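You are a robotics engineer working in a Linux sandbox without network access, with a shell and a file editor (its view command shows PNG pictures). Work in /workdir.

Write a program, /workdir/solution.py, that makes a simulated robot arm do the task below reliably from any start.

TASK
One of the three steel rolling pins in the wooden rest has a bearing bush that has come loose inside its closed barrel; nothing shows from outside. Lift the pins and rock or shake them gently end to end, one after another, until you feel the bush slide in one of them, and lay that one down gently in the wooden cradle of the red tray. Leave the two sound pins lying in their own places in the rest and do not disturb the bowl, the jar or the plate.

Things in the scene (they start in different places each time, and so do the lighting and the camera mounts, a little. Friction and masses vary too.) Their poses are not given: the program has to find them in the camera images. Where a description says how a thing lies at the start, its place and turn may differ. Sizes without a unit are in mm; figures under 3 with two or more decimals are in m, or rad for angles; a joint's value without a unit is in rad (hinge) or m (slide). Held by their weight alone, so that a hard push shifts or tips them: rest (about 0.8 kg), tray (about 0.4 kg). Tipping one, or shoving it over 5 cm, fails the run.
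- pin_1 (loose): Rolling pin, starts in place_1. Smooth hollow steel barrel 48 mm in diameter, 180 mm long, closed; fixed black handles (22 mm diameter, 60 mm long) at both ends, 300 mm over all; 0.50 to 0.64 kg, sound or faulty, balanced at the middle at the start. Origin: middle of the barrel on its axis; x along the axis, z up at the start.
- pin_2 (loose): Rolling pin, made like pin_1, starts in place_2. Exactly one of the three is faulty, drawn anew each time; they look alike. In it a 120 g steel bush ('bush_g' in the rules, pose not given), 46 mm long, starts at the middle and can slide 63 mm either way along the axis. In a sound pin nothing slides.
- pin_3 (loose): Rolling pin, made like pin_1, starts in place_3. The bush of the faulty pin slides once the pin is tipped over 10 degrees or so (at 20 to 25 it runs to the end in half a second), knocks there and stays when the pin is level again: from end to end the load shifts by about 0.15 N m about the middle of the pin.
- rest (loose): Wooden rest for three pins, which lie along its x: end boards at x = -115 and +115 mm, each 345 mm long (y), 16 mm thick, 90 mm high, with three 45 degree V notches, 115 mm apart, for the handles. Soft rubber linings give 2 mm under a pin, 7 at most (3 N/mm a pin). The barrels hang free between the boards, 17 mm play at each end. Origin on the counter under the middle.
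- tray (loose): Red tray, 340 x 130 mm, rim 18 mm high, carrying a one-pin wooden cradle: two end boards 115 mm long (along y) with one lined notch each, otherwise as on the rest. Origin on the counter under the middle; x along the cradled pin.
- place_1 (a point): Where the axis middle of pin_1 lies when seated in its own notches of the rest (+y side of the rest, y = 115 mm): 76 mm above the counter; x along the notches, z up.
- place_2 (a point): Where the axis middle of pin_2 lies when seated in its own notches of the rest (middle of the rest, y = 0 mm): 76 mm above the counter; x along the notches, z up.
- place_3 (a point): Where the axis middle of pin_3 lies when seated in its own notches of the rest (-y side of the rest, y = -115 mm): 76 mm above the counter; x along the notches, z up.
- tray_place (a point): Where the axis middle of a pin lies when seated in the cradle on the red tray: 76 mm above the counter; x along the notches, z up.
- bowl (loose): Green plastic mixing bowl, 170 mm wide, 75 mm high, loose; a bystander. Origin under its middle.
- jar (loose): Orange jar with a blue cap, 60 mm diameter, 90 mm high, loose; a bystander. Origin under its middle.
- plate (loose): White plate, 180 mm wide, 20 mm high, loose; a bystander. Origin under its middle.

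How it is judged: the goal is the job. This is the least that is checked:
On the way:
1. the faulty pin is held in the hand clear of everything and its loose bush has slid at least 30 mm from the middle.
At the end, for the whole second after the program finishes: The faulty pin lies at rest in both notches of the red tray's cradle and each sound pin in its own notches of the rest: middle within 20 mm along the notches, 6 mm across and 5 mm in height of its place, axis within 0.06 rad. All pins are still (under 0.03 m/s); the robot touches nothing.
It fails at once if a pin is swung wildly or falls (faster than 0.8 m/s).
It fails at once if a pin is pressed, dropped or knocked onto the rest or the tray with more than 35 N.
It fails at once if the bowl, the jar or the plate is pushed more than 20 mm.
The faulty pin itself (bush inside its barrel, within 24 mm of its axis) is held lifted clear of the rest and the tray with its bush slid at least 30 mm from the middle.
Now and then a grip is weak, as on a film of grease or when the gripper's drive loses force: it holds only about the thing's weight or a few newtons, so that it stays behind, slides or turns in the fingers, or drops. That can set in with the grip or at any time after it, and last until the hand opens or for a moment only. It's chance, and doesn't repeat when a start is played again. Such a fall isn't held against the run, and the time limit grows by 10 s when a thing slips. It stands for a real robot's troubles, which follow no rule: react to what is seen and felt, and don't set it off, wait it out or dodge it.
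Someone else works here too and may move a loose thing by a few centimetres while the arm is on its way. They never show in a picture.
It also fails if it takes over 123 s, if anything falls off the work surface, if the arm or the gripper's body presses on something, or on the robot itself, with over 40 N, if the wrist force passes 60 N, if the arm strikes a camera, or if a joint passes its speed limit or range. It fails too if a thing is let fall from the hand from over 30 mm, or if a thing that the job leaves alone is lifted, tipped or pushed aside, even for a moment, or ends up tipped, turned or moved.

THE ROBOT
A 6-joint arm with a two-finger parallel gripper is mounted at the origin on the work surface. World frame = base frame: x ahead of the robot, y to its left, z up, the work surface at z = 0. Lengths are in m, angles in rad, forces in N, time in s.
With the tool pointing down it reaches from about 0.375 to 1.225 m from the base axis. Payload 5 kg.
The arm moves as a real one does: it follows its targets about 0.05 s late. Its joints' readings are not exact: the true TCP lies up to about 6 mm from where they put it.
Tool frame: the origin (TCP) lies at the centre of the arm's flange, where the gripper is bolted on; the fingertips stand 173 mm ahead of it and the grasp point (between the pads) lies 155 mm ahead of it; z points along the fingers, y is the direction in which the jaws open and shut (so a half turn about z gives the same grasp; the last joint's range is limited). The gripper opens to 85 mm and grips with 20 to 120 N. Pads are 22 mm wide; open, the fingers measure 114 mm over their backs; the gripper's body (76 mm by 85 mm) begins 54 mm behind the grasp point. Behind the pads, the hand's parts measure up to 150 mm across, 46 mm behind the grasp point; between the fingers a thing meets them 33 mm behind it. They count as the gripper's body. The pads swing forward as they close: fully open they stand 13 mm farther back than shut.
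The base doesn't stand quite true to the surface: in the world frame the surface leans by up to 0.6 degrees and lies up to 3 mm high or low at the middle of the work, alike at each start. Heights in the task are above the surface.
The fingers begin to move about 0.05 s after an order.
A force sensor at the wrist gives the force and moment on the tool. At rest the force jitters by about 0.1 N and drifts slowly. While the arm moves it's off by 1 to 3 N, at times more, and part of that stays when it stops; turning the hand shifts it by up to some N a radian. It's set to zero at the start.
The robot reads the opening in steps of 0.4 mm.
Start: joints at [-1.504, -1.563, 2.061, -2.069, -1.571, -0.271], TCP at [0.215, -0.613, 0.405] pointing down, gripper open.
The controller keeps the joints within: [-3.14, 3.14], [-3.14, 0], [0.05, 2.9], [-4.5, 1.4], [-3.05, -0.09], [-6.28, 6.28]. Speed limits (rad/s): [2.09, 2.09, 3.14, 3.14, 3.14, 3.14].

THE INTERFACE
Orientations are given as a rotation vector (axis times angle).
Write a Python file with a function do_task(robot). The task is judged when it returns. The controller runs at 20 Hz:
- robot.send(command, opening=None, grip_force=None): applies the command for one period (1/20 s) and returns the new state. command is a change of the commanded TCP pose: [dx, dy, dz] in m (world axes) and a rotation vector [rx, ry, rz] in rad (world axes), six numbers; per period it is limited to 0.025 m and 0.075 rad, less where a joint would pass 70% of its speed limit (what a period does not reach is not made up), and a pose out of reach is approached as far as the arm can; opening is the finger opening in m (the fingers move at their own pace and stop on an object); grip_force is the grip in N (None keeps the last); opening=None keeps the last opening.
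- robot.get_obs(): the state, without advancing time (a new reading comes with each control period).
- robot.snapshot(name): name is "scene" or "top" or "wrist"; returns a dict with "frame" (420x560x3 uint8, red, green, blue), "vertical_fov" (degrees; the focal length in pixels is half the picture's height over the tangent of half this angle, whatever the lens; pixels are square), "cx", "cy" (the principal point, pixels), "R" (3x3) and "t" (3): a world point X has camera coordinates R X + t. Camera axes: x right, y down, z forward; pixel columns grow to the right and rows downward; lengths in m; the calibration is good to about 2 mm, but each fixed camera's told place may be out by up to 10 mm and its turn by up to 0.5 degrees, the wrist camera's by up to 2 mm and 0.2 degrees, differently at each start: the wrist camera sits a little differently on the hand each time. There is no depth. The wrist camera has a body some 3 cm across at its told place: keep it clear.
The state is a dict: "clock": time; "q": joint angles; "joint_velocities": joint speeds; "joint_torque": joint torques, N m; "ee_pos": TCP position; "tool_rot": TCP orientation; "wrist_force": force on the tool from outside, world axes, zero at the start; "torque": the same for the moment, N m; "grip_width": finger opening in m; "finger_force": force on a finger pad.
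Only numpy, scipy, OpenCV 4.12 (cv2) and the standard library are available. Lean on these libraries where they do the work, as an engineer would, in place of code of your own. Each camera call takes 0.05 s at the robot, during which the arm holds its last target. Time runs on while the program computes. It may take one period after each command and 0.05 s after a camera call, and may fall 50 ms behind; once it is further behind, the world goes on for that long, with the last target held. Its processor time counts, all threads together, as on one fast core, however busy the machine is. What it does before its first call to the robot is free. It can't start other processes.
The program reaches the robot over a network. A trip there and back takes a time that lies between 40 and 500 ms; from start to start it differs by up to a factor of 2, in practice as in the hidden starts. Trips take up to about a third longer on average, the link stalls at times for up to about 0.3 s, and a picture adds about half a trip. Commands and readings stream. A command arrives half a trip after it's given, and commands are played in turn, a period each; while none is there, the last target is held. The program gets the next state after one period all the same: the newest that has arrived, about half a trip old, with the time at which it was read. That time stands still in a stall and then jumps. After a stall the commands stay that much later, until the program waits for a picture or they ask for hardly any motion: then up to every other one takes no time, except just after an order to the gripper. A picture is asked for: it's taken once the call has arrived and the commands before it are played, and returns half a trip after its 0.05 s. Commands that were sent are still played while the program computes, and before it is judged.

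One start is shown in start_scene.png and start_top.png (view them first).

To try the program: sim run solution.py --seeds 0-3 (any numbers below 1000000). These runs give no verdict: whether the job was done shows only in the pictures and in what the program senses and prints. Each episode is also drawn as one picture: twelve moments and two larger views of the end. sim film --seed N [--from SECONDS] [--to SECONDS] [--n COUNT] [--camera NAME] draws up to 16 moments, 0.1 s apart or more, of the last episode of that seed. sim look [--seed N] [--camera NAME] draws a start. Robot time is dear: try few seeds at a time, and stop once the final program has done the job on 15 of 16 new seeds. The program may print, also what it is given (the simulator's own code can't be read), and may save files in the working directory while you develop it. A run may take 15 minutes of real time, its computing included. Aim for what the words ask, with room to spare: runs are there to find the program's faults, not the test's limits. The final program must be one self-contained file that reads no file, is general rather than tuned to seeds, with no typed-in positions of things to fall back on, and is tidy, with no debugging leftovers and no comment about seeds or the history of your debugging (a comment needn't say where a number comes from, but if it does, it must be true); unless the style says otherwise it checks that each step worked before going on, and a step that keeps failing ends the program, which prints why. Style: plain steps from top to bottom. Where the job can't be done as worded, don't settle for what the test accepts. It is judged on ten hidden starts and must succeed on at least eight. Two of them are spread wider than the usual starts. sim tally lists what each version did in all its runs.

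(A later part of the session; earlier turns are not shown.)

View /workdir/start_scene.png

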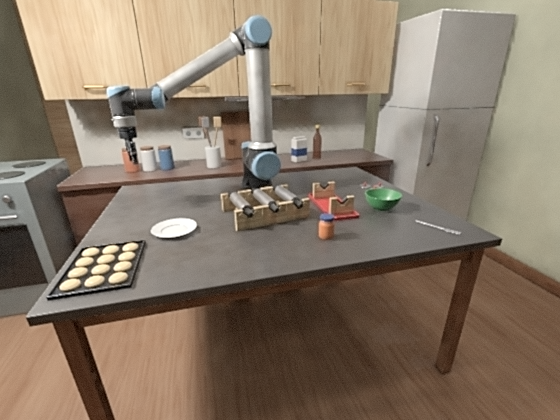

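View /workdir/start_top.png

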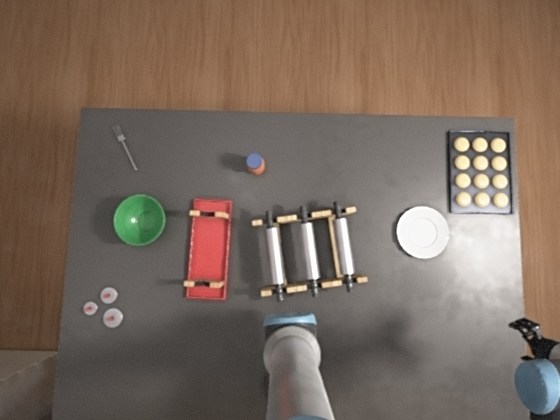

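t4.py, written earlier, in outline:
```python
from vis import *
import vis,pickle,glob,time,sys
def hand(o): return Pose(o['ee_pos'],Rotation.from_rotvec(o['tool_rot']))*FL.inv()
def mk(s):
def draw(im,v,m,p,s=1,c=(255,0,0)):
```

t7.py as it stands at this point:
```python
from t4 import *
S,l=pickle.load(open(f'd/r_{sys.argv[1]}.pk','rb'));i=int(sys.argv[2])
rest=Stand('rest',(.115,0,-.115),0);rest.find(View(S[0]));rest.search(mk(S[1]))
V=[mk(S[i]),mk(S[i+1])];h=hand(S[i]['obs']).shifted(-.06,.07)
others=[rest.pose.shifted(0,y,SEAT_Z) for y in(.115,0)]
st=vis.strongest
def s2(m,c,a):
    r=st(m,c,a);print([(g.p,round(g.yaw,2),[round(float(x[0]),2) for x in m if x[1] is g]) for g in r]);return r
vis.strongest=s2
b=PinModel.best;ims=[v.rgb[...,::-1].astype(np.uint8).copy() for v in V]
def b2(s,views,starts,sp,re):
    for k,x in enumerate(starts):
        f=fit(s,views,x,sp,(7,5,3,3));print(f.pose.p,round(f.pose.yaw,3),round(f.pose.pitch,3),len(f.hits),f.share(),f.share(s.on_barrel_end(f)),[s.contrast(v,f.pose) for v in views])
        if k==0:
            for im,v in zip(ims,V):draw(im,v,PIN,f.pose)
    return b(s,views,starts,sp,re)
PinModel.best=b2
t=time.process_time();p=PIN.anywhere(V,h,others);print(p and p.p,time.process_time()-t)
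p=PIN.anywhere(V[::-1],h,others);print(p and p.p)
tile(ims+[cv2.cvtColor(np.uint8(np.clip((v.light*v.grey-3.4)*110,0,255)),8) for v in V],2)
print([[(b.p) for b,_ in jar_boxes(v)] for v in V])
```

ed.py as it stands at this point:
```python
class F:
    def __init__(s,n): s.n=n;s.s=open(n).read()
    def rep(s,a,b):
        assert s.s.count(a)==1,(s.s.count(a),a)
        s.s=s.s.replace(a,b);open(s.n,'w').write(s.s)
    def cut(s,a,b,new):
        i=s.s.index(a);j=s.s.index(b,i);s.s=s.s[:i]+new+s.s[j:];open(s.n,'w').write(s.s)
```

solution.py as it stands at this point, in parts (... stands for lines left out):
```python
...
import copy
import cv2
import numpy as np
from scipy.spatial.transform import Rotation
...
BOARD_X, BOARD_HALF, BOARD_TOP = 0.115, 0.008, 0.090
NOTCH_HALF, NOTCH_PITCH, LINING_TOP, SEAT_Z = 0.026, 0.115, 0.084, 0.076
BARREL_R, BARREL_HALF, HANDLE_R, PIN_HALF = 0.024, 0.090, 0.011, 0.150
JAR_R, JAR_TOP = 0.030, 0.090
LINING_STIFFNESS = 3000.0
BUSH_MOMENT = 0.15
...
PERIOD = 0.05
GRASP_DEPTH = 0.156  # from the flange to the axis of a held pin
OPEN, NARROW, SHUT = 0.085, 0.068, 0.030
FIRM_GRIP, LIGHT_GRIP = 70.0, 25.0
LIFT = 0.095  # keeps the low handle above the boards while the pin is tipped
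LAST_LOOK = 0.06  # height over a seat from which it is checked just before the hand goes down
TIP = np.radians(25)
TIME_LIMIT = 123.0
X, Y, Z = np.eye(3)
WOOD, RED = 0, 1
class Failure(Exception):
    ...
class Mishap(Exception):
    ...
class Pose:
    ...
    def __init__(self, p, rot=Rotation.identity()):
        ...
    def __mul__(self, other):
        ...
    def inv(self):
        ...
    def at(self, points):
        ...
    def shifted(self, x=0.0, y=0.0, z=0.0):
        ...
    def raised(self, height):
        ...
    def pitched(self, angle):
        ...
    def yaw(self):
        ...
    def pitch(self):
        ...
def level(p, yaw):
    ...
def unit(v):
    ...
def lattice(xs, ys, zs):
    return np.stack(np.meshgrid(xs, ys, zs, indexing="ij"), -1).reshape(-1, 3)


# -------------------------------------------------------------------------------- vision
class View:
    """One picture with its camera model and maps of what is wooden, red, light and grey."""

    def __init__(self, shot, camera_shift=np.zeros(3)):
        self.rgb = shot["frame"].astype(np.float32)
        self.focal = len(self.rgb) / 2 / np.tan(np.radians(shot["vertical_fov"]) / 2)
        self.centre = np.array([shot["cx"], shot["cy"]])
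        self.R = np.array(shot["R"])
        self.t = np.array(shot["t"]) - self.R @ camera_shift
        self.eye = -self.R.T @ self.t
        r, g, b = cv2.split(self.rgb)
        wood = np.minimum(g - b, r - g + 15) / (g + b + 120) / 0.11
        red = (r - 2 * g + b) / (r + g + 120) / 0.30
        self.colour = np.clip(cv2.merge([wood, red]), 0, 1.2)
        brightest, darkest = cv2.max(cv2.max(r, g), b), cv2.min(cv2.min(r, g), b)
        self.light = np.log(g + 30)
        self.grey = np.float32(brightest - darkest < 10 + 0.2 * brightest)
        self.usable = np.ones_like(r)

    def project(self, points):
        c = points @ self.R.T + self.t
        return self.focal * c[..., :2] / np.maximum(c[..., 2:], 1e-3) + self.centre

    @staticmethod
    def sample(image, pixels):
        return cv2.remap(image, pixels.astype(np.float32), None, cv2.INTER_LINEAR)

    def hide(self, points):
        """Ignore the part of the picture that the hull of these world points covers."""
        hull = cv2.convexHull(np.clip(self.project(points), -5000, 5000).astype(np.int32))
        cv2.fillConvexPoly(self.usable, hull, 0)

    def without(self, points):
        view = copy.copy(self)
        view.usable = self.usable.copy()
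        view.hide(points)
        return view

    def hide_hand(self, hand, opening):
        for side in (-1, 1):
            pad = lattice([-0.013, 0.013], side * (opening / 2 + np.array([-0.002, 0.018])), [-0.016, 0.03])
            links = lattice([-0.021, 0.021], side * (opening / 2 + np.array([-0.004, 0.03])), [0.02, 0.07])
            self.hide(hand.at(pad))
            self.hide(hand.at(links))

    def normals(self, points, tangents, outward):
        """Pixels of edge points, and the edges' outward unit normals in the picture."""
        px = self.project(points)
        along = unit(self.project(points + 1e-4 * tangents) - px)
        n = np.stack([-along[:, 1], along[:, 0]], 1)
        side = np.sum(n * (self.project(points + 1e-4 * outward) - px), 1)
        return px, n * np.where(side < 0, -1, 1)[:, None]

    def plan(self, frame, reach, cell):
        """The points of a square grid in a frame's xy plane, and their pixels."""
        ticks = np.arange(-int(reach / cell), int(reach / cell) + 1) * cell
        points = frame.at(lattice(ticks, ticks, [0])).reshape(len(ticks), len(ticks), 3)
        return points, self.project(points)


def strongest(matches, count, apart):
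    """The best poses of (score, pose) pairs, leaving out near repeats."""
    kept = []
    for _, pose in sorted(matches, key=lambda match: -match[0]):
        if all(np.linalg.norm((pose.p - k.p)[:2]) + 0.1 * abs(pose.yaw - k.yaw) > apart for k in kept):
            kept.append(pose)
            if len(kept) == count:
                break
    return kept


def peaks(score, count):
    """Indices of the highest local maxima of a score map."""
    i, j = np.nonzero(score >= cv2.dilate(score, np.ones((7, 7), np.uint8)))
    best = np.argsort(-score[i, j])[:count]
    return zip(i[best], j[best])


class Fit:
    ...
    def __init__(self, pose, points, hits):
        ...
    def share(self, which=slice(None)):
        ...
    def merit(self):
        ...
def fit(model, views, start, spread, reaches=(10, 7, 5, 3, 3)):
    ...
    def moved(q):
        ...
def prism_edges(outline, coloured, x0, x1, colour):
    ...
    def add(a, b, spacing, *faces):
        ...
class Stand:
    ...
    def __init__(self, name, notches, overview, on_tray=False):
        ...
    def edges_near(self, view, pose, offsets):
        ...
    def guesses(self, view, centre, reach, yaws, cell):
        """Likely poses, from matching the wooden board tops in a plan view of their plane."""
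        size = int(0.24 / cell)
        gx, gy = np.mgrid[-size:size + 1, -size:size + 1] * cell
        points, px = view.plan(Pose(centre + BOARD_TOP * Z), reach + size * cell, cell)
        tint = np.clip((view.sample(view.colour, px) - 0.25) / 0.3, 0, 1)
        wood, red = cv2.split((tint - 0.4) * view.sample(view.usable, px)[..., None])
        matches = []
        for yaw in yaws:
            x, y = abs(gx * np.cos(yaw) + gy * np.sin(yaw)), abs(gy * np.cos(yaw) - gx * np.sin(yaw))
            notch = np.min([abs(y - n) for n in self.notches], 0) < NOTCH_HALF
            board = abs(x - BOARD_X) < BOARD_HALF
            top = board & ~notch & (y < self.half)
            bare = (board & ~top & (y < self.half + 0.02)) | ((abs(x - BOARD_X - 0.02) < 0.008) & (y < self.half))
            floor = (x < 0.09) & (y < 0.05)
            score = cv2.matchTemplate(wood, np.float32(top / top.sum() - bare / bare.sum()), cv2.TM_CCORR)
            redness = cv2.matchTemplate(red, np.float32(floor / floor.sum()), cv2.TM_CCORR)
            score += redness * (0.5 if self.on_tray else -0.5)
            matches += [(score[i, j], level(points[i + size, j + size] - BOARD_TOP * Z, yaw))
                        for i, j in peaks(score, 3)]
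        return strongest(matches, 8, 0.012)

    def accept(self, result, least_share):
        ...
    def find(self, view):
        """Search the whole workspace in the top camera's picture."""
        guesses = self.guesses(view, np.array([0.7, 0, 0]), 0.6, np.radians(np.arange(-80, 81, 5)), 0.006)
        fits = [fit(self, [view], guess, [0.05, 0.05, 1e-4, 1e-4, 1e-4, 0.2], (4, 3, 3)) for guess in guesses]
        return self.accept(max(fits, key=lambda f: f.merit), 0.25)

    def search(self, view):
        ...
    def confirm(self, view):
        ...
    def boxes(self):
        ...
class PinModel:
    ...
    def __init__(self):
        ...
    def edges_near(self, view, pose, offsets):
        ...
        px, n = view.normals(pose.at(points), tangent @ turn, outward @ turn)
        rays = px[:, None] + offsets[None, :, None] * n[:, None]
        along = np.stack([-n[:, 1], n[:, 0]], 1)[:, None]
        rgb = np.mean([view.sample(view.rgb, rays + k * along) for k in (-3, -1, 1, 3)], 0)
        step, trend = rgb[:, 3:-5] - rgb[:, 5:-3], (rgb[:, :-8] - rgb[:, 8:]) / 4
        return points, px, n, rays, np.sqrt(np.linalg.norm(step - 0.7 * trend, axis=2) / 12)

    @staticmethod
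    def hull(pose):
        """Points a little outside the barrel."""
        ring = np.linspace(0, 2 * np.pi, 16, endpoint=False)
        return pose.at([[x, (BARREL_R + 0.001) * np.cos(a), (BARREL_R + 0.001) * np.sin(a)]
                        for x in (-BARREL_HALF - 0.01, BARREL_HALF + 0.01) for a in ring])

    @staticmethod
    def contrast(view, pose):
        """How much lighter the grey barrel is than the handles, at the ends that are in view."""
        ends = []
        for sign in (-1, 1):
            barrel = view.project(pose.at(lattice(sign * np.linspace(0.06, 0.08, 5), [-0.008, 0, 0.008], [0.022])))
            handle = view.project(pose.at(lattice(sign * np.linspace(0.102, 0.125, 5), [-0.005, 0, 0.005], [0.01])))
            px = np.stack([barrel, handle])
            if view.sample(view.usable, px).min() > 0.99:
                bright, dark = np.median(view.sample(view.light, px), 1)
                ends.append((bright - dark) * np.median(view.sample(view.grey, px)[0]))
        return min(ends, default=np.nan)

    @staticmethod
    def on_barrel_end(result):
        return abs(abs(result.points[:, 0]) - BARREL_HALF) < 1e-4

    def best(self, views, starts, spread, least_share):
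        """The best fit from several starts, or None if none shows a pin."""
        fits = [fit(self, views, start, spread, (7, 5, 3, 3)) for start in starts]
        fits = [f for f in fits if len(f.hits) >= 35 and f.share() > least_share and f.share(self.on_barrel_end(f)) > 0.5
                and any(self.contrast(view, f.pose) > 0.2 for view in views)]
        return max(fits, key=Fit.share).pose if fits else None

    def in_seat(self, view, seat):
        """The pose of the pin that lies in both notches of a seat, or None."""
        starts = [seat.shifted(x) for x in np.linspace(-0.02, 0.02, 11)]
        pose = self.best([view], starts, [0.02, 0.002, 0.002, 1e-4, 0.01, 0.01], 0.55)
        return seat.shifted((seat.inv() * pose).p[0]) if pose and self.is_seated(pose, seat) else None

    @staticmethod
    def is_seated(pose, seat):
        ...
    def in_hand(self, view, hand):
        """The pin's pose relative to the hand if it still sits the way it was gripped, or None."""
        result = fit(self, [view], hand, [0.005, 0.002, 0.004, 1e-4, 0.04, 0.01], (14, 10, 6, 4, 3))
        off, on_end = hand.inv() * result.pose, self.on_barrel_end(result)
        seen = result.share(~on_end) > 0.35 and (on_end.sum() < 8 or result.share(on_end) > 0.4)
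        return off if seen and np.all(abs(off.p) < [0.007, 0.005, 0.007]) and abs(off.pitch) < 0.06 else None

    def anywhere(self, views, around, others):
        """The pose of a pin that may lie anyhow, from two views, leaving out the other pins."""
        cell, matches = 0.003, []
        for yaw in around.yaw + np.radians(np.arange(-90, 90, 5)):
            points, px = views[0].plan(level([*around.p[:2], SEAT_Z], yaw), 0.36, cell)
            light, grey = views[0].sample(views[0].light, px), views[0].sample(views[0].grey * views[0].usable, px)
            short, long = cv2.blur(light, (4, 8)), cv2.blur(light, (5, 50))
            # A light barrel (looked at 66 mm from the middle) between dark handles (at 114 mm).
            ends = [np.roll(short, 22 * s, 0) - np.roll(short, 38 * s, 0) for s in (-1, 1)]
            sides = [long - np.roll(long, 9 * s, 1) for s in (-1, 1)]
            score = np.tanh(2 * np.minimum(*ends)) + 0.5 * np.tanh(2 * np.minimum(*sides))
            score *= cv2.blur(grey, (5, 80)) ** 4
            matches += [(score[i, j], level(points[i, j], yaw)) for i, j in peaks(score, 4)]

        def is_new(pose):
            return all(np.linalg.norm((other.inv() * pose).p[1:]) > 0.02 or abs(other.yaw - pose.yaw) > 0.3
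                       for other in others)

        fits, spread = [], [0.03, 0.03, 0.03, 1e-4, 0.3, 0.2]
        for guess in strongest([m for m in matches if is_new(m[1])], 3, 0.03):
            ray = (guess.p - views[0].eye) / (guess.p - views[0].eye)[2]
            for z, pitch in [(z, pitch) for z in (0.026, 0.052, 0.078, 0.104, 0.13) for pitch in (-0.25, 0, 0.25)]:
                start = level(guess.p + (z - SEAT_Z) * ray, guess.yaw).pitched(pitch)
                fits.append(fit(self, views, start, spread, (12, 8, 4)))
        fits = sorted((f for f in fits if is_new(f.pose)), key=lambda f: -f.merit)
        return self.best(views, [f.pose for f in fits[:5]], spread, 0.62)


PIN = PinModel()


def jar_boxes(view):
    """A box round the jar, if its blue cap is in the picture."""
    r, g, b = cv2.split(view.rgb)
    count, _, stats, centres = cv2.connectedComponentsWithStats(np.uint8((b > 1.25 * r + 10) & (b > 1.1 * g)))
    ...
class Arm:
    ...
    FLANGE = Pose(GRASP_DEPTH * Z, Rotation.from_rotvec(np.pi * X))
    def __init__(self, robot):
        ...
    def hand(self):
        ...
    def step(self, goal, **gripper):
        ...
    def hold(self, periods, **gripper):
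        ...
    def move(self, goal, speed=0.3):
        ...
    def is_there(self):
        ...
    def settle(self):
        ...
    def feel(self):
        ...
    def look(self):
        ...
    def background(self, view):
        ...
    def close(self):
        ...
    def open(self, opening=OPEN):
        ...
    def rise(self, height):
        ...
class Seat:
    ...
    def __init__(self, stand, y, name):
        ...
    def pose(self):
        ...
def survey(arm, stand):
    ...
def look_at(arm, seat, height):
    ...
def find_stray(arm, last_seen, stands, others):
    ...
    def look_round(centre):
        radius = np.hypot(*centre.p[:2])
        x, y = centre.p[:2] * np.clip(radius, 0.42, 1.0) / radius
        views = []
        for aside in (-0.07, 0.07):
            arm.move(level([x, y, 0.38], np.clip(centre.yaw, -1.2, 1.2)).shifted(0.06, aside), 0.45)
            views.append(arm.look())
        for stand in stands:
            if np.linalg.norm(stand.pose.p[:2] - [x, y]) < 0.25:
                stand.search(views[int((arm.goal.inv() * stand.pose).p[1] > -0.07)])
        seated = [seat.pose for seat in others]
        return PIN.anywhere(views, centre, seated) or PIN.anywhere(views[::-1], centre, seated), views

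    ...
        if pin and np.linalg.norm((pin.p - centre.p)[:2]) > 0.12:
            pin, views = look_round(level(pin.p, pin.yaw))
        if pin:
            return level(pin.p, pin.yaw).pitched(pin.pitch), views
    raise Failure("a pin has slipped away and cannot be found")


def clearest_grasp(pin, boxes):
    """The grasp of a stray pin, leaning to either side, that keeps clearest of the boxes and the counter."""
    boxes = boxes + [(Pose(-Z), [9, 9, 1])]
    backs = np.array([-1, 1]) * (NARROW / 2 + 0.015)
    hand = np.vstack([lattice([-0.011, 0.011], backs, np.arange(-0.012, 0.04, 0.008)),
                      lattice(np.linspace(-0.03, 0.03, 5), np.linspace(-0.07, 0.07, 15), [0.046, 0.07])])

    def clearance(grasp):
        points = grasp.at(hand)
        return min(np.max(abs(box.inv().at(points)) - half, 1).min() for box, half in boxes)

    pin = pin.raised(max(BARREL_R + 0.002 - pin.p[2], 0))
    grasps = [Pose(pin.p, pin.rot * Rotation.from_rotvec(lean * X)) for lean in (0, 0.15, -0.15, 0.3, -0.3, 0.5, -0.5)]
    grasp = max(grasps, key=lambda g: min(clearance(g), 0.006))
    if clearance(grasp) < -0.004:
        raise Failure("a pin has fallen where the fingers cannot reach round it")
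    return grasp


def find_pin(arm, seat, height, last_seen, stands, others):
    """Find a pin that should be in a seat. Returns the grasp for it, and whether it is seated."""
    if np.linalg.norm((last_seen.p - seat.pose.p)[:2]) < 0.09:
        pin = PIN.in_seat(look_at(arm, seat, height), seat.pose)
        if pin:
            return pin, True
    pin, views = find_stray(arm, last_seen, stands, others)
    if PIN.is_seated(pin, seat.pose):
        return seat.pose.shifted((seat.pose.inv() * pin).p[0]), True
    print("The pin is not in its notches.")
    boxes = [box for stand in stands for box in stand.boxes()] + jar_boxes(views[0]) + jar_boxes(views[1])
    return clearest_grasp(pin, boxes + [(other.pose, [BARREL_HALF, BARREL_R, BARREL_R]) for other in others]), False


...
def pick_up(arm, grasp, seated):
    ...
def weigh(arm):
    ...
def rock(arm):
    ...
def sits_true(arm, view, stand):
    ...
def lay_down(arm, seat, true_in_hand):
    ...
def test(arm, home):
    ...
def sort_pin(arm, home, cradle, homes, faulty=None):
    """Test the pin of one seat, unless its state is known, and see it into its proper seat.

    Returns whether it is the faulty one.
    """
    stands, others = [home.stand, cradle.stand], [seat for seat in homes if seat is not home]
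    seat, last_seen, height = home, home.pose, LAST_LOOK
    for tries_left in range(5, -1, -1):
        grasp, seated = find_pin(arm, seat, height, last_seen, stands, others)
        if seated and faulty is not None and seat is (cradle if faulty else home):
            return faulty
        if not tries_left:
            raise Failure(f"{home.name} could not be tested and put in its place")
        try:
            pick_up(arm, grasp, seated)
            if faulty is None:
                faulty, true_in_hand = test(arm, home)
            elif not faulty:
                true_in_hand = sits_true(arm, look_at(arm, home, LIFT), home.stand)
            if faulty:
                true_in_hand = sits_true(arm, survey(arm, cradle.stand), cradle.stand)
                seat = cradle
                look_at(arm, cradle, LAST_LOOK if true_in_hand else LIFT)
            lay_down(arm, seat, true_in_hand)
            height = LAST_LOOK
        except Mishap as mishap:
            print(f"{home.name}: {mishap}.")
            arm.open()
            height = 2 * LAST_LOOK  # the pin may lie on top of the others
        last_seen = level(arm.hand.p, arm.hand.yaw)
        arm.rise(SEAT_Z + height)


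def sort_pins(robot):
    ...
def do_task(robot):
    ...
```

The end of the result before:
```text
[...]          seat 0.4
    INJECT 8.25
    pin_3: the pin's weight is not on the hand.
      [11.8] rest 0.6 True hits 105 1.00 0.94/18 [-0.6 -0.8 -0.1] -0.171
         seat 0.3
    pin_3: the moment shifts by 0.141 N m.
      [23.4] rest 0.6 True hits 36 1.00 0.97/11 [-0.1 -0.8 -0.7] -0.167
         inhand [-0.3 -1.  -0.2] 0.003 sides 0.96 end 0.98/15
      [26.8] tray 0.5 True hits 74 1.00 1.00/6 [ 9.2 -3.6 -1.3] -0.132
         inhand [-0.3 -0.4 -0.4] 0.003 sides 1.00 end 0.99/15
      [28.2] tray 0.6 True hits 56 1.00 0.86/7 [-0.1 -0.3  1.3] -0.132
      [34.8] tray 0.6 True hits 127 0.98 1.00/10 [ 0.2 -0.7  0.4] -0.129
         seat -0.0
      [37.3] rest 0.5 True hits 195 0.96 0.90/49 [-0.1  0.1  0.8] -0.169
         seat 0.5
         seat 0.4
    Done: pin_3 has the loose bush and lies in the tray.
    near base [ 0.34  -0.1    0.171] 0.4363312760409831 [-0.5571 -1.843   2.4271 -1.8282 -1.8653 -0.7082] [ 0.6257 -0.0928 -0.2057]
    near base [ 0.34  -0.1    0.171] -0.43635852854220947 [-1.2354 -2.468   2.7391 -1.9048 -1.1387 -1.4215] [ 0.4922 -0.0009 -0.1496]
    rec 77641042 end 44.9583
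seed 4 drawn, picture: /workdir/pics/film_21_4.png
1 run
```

```bash
cd /workdir; python3 - <<'E'
from t4 import *
I=[]
for k in('transit','early'):
    S,l=pickle.load(open(f'd/r_{k}.pk','rb'));I+=[S[i]['frame'][...,::-1] for i in(4,5,8,9,10,12)]
tile(I,4,'m2.png')
E
OMP_NUM_THREADS=1 python3 t7.py transit 4;OMP_NUM_THREADS=1 python3 t7.py early 4
```

View /workdir/m2.png

```text
[(array([ 0.6423, -0.1461,  0.076 ]), np.float64(0.16), [1.12]), (array([ 0.7467, -0.0711,  0.076 ]), np.float64(1.21), [1.07]), (array([0.7833, 0.2148, 0.076 ]), np.float64(-1.41), [1.06])]
[ 0.6206 -0.1901 -0.0086] 0.122 -0.135 122 0.5005625 0.4122284 [np.float32(-0.5182972), nan]
[ 0.6375 -0.1557  0.0686] 0.24 -0.115 92 0.5917178 0.5602721 [np.float32(-0.005630493), nan]
[ 0.6443 -0.1372  0.0854] 0.19 -0.26 112 0.56273276 0.45801008 [np.float32(-0.058487892), nan]
[ 0.6315 -0.1674  0.0339] 0.213 0.052 103 0.56543016 0.5168859 [np.float32(0.15015316), nan]
[ 0.6336 -0.1615  0.0537] 0.214 -0.063 102 0.5560053 0.5502259 [np.float32(-0.42232752), nan]
None 0.578243804
[(array([0.7822, 0.0697, 0.076 ]), np.float64(1.3), [1.05]), (array([0.7751, 0.4073, 0.076 ]), np.float64(-0.97), [0.88]), (array([0.8091, 0.3528, 0.076 ]), np.float64(-1.41), [0.88])]
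[0.7853 0.0885 0.1649] 1.202 -0.429 128 0.31212065 0.24797952 [nan, np.float32(-0.08740044)]
[0.7736 0.0431 0.0444] 1.295 -0.254 177 0.32748756 0.20572616 [np.float32(0.0044674873), np.float32(-0.013018608)]
[0.7819 0.0779 0.1231] 1.221 -0.413 136 0.32612646 0.16250937 [np.float32(0.31040144), np.float32(-0.05491543)]
[0.7834 0.0811 0.1149] 1.232 0.141 125 0.28067043 0.2521386 [nan, np.float32(0.0029668808)]
[0.7823 0.0764 0.1083] 1.24 0.067 132 0.2788719 0.19624862 [nan, np.float32(0.012430668)]
None
[[array([0.7373, 0.0936, 0.045 ])], [array([0.7373, 0.0925, 0.045 ])]]
[(array([ 0.6441, -0.4185,  0.076 ]), np.float64(-0.34), [1.22]), (array([ 0.6126, -0.29  ,  0.076 ]), np.float64(-0.34), [1.12]), (array([ 0.7455, -0.3508,  0.076 ]), np.float64(1.15), [0.99])]
[ 0.6318 -0.2841  0.0939] -0.307 0.176 190 0.62637436 0.7994515 [np.float32(0.5125346), nan]
[ 0.604  -0.293   0.0511] -0.293 0.029 201 0.5521924 0.30982864 [np.float32(0.21018648), np.float32(0.20950651)]
[ 0.5987 -0.2942  0.0408] -0.301 0.051 210 0.5425301 0.28299922 [np.float32(0.027617455), np.float32(0.16837454)]
[ 0.6035 -0.2926  0.0527] -0.401 0.392 219 0.4806055 0.34528226 [np.float32(0.002269268), np.float32(0.4082713)]
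[ 0.6313 -0.2849  0.0923] -0.324 0.206 191 0.60902786 0.7203387 [np.float32(0.5085516), nan]
[ 0.6318 -0.2841  0.0939] 0.6077068550000001
[(array([ 0.7779, -0.2078,  0.076 ]), np.float64(1.24), [1.09]), (array([ 0.6725, -0.3036,  0.076 ]), np.float64(0.19), [1.07]), (array([ 0.7085, -0.0921,  0.076 ]), np.float64(0.19), [0.9])]
[ 0.6932 -0.0968  0.0257] 0.121 -0.364 242 0.41318095 0.4975935 [np.float32(-0.38659716), np.float32(-0.25486183)]
[ 0.7771 -0.1961  0.127 ] 1.2 -0.357 163 0.419989 0.49249858 [np.float32(0.618948), np.float32(0.024401665)]
[ 0.774  -0.1984  0.0901] 1.276 0.042 187 0.3430974 0.6776365 [np.float32(-0.12818098), np.float32(-0.063920975)]
[ 0.7714 -0.2063  0.0699] 1.282 0.247 217 0.33419815 0.6241132 [np.float32(-0.13640833), np.float32(-0.071118355)]
[ 0.768  -0.2237  0.0437] 1.284 0.015 230 0.31922498 0.43820947 [np.float32(-0.09702492), np.float32(-0.18546295)]
None
[[], [array([0.8006, 0.1545, 0.045 ])]]
```

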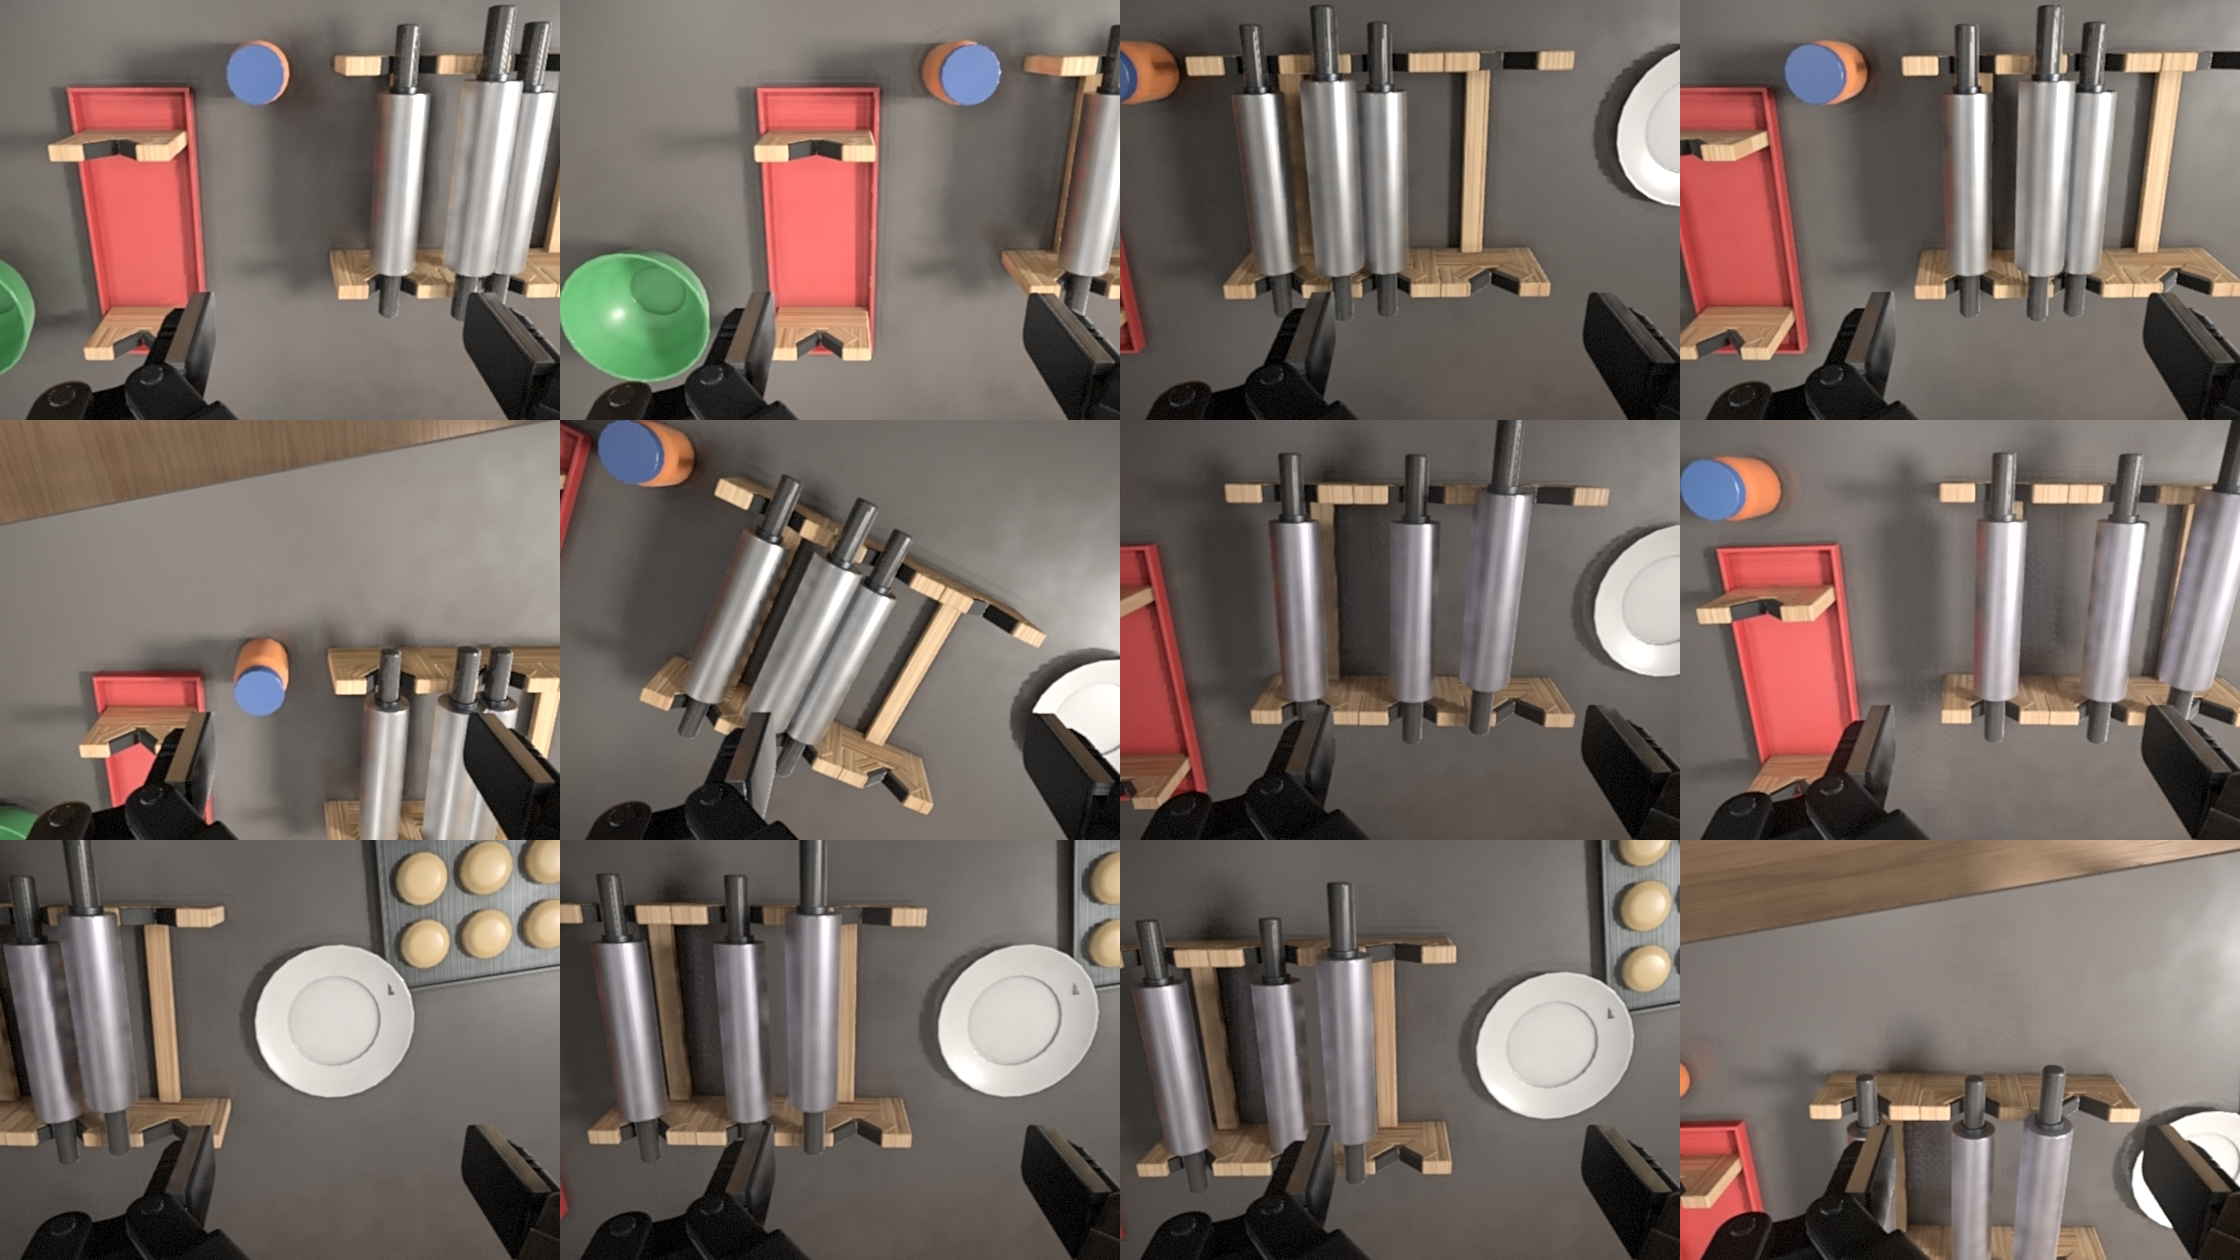

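```bash
cd /workdir; python3 - <<'E'
from ed import F
v=F('vis.py');a=F('act.py')
v.cut("    def plan(self","def strongest",'''    def plan(self, image, corner, cell, count):
        """An image seen square on in the xy plane of a frame: rows along its x, columns along its y."""
        lens = np.array([[self.focal, 0, self.centre[0]], [0, self.focal, self.centre[1]], [0, 0, 1]])
        plane = np.column_stack([*(cell * corner.rot.apply([Y, X]) @ self.R.T), self.R @ corner.p + self.t])
        return cv2.warpPerspective(image, lens @ plane, (count, count), flags=cv2.INTER_LINEAR | cv2.WARP_INVERSE_MAP)


''')
v.cut("        points, px = view.plan(Pose(centre","        matches = []",'''        middle = size + int(reach / cell)
        corner = Pose(centre).shifted(-middle * cell, -middle * cell, BOARD_TOP)
        tint = (np.clip((view.colour - 0.25) / 0.3, 0, 1) - 0.4) * view.usable[..., None]
        wood, red = cv2.split(view.plan(tint, corner, cell, 2 * middle + 1))
''')
v.rep("level(points[i + size, j + size] - BOARD_TOP * Z, yaw))","level(corner.at([(i + size) * cell, (j + size) * cell, -BOARD_TOP]), yaw))")
v.cut("    def anywhere","PIN = PinModel()",'''    @staticmethod
    def likeness(view, corner, cell, count):
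        """How much each cell of a plan view looks like the middle of a pin that lies along the rows."""
        light = cv2.blur(view.plan(view.light, corner, cell, count), (round(0.012 / cell), round(0.021 / cell)))
        grey = view.plan(view.grey * view.usable, corner, cell, count)
        barrel = cv2.erode(light, np.ones((round(0.147 / cell), 1), np.uint8))
        handles = np.max([np.roll(light, round(x / cell), 0) for x in (-0.13, -0.11, 0.11, 0.13)], 0)
        centred = cv2.blur(light, (round(0.033 / cell), round(0.147 / cell)))
        whole = cv2.blur(grey, (round(0.012 / cell), round(0.27 / cell))) ** 6
        return np.clip(np.minimum(barrel, centred) - handles, 0, 0.6) * whole

    def anywhere(self, views, around, others):
        """The pose of a pin that may lie anyhow, from two views, leaving out the other pins."""
        cell, middle, matches = 0.003, 110, []
        for yaw in around.yaw + np.radians(np.arange(-90, 90, 4)):
            for z in np.linspace(BARREL_R, 0.124, 5):
                corner = level([*around.p[:2], z], yaw).shifted(-middle * cell, -middle * cell)
                score = sum(self.likeness(view, corner, cell, 2 * middle + 1) for view in views)
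                matches += [(score[i, j], corner.shifted(i * cell, j * cell)) for i, j in peaks(score, 4)]

        def is_new(pose):
            return all(abs((other.inv() * pose).p[1]) > 0.022 or abs(other.yaw - pose.yaw) > 0.3
                       or np.linalg.norm(other.p - pose.p) > 0.15 for other in others)

        spread = [0.03, 0.03, 0.03, 1e-4, 0.3, 0.2]
        fits = [fit(self, views, guess.pitched(pitch), spread, (12, 8, 4))
                for guess in strongest([m for m in matches if is_new(m[1])], 8, 0.008)
                for pitch in (-0.3, -0.15, 0, 0.15, 0.3)]
        fits = sorted((f for f in fits if is_new(f.pose)), key=lambda f: -f.merit)
        return self.best(views, [f.pose for f in fits[:5]], spread, 0.65)


''')
v.rep("score >= cv2.dilate(score, np.ones((7, 7), np.uint8)))","(score > 0.05) & (score >= cv2.dilate(score, np.ones((7, 7), np.uint8))))")
v.rep("        return self.accept(max(fits, key=lambda f: f.merit), 0.25)","        return bool(fits) and self.accept(max(fits, key=lambda f: f.merit), 0.25)")
a.rep('''        seated = [seat.pose for seat in others]
        return PIN.anywhere(views, centre, seated) or PIN.anywhere(views[::-1], centre, seated), views
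''','''        return PIN.anywhere(views, centre, [seat.pose for seat in others]), views
''')
a.rep("level([x, y, 0.38]","level([x, y, 0.45]")
a.rep("(-0.07, 0.07):","(-0.08, 0.08):");a.rep(".p[1] > -0.07)",".p[1] > -0.08)")
a.cut("def clearest_grasp","def find_pin",'''def clearest_grasp(pin, boxes, pins):
    """The grasp of a stray pin, leaning to either side, that keeps clearest of boxes, pins and the counter."""
    finger = np.linspace(BARREL_R, NARROW / 2 + 0.015, 4)
    hand = np.vstack([lattice([-0.011, 0.011], np.r_[finger, -finger], np.arange(-0.014, 0.04, 0.008)),
                      lattice(np.linspace(-0.03, 0.03, 5), np.linspace(-0.075, 0.075, 15), [0.046, 0.07])])

    def clearance(grasp):
        points = grasp.at(hand)
        gaps = [points[:, 2]] + [np.max(abs(box.inv().at(points)) - half, 1) for box, half in boxes]
        for other in pins:
            x, y, z = other.inv().at(points).T
            gaps.append(np.maximum(np.hypot(y, z) - BARREL_R, abs(x) - PIN_HALF))
        return np.min(gaps)

    pin = pin.raised(max(BARREL_R + 0.002 - pin.p[2], 0))
    leans = sorted(np.linspace(-0.7, 0.7, 15), key=abs)
    grasps = [Pose(pin.p, pin.rot * Rotation.from_rotvec(lean * X)) for lean in leans]
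    grasp = max(grasps, key=lambda g: min(clearance(g), 0.006))
    if clearance(grasp) < -0.004:
        raise Failure("a pin has fallen where the fingers cannot reach round it")
    return grasp


''')
a.rep("boxes + [(other.pose, [BARREL_HALF, BARREL_R, BARREL_R]) for other in others]), False","boxes, [other.pose for other in others]), False")
a.rep('''            height = LAST_LOOK
        except Mishap as mishap:
            print(f"{home.name}: {mishap}.")
            arm.open()
            height = 2 * LAST_LOOK  # the pin may lie on top of the others
        last_seen = level(arm.hand.p, arm.hand.yaw)
''','''            last_seen, height = seat.pose, LAST_LOOK
        except Mishap as mishap:
            print(f"{home.name}: {mishap}.")
            last_seen, height = level(arm.hand.p, arm.hand.yaw), 2 * LAST_LOOK  # it may lie on top of the others
            arm.open()
''')
E
cat vis.py act.py > solution.py
cat > t8.py <<'E'
from t4 import *
import solution as so
ims=[]
for k,idx in (('transit',(4,8)),('early',(4,8,10))):
  S,l=pickle.load(open(f'd/r_{k}.pk','rb'))
  rest=Stand('rest',(.115,0,-.115),0);print(rest.find(View(S[0])),rest.search(mk(S[1])),rest.pose.p)
  for i in idx:
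    V=[mk(S[i]),mk(S[i+1])];h=hand(S[i]['obs']).shifted(-.06,.07)
    others=[rest.pose.shifted(0,y,SEAT_Z) for y in(.115,0)]
    t=time.process_time();p=PIN.anywhere(V,h,others);t=time.process_time()-t
    if p:
        f=fit(PIN,V,p,[.01]*6,(3,));p=level(p.p,p.yaw).pitched(p.pitch);g=so.clearest_grasp(p,rest.boxes(),others)
        print(k,i,(rest.pose.inv()*p).p,p.pitch,f.share(),t,'lean',(p.inv()*g).rot.as_rotvec()[0])
    else:print(k,i,None,t)
    for v in V:
        im=v.rgb[...,::-1].astype(np.uint8).copy();ims.append(im)
        if p:draw(im,v,PIN,p)
tile(ims)
E
OMP_NUM_THREADS=1 python3 t8.py
```

View /workdir/m.png

```text
True True [ 0.5871 -0.1382  0.0033]
transit 4 None 1.185185197
transit 8 [0.0121 0.0444 0.1009] 0.0036765417769177126 0.9915296 1.176879914 lean -0.3999999999999998
True True [ 0.6217 -0.1989  0.002 ]
early 4 [ 0.0305 -0.072   0.1104] -0.05759071805668886 0.92087793 1.2015496609999996 lean 0.0
early 8 None 1.153256453
early 10 [ 0.0301 -0.0717  0.1105] -0.05846780732074698 0.9345518 1.1561954649999997 lean 0.0
```

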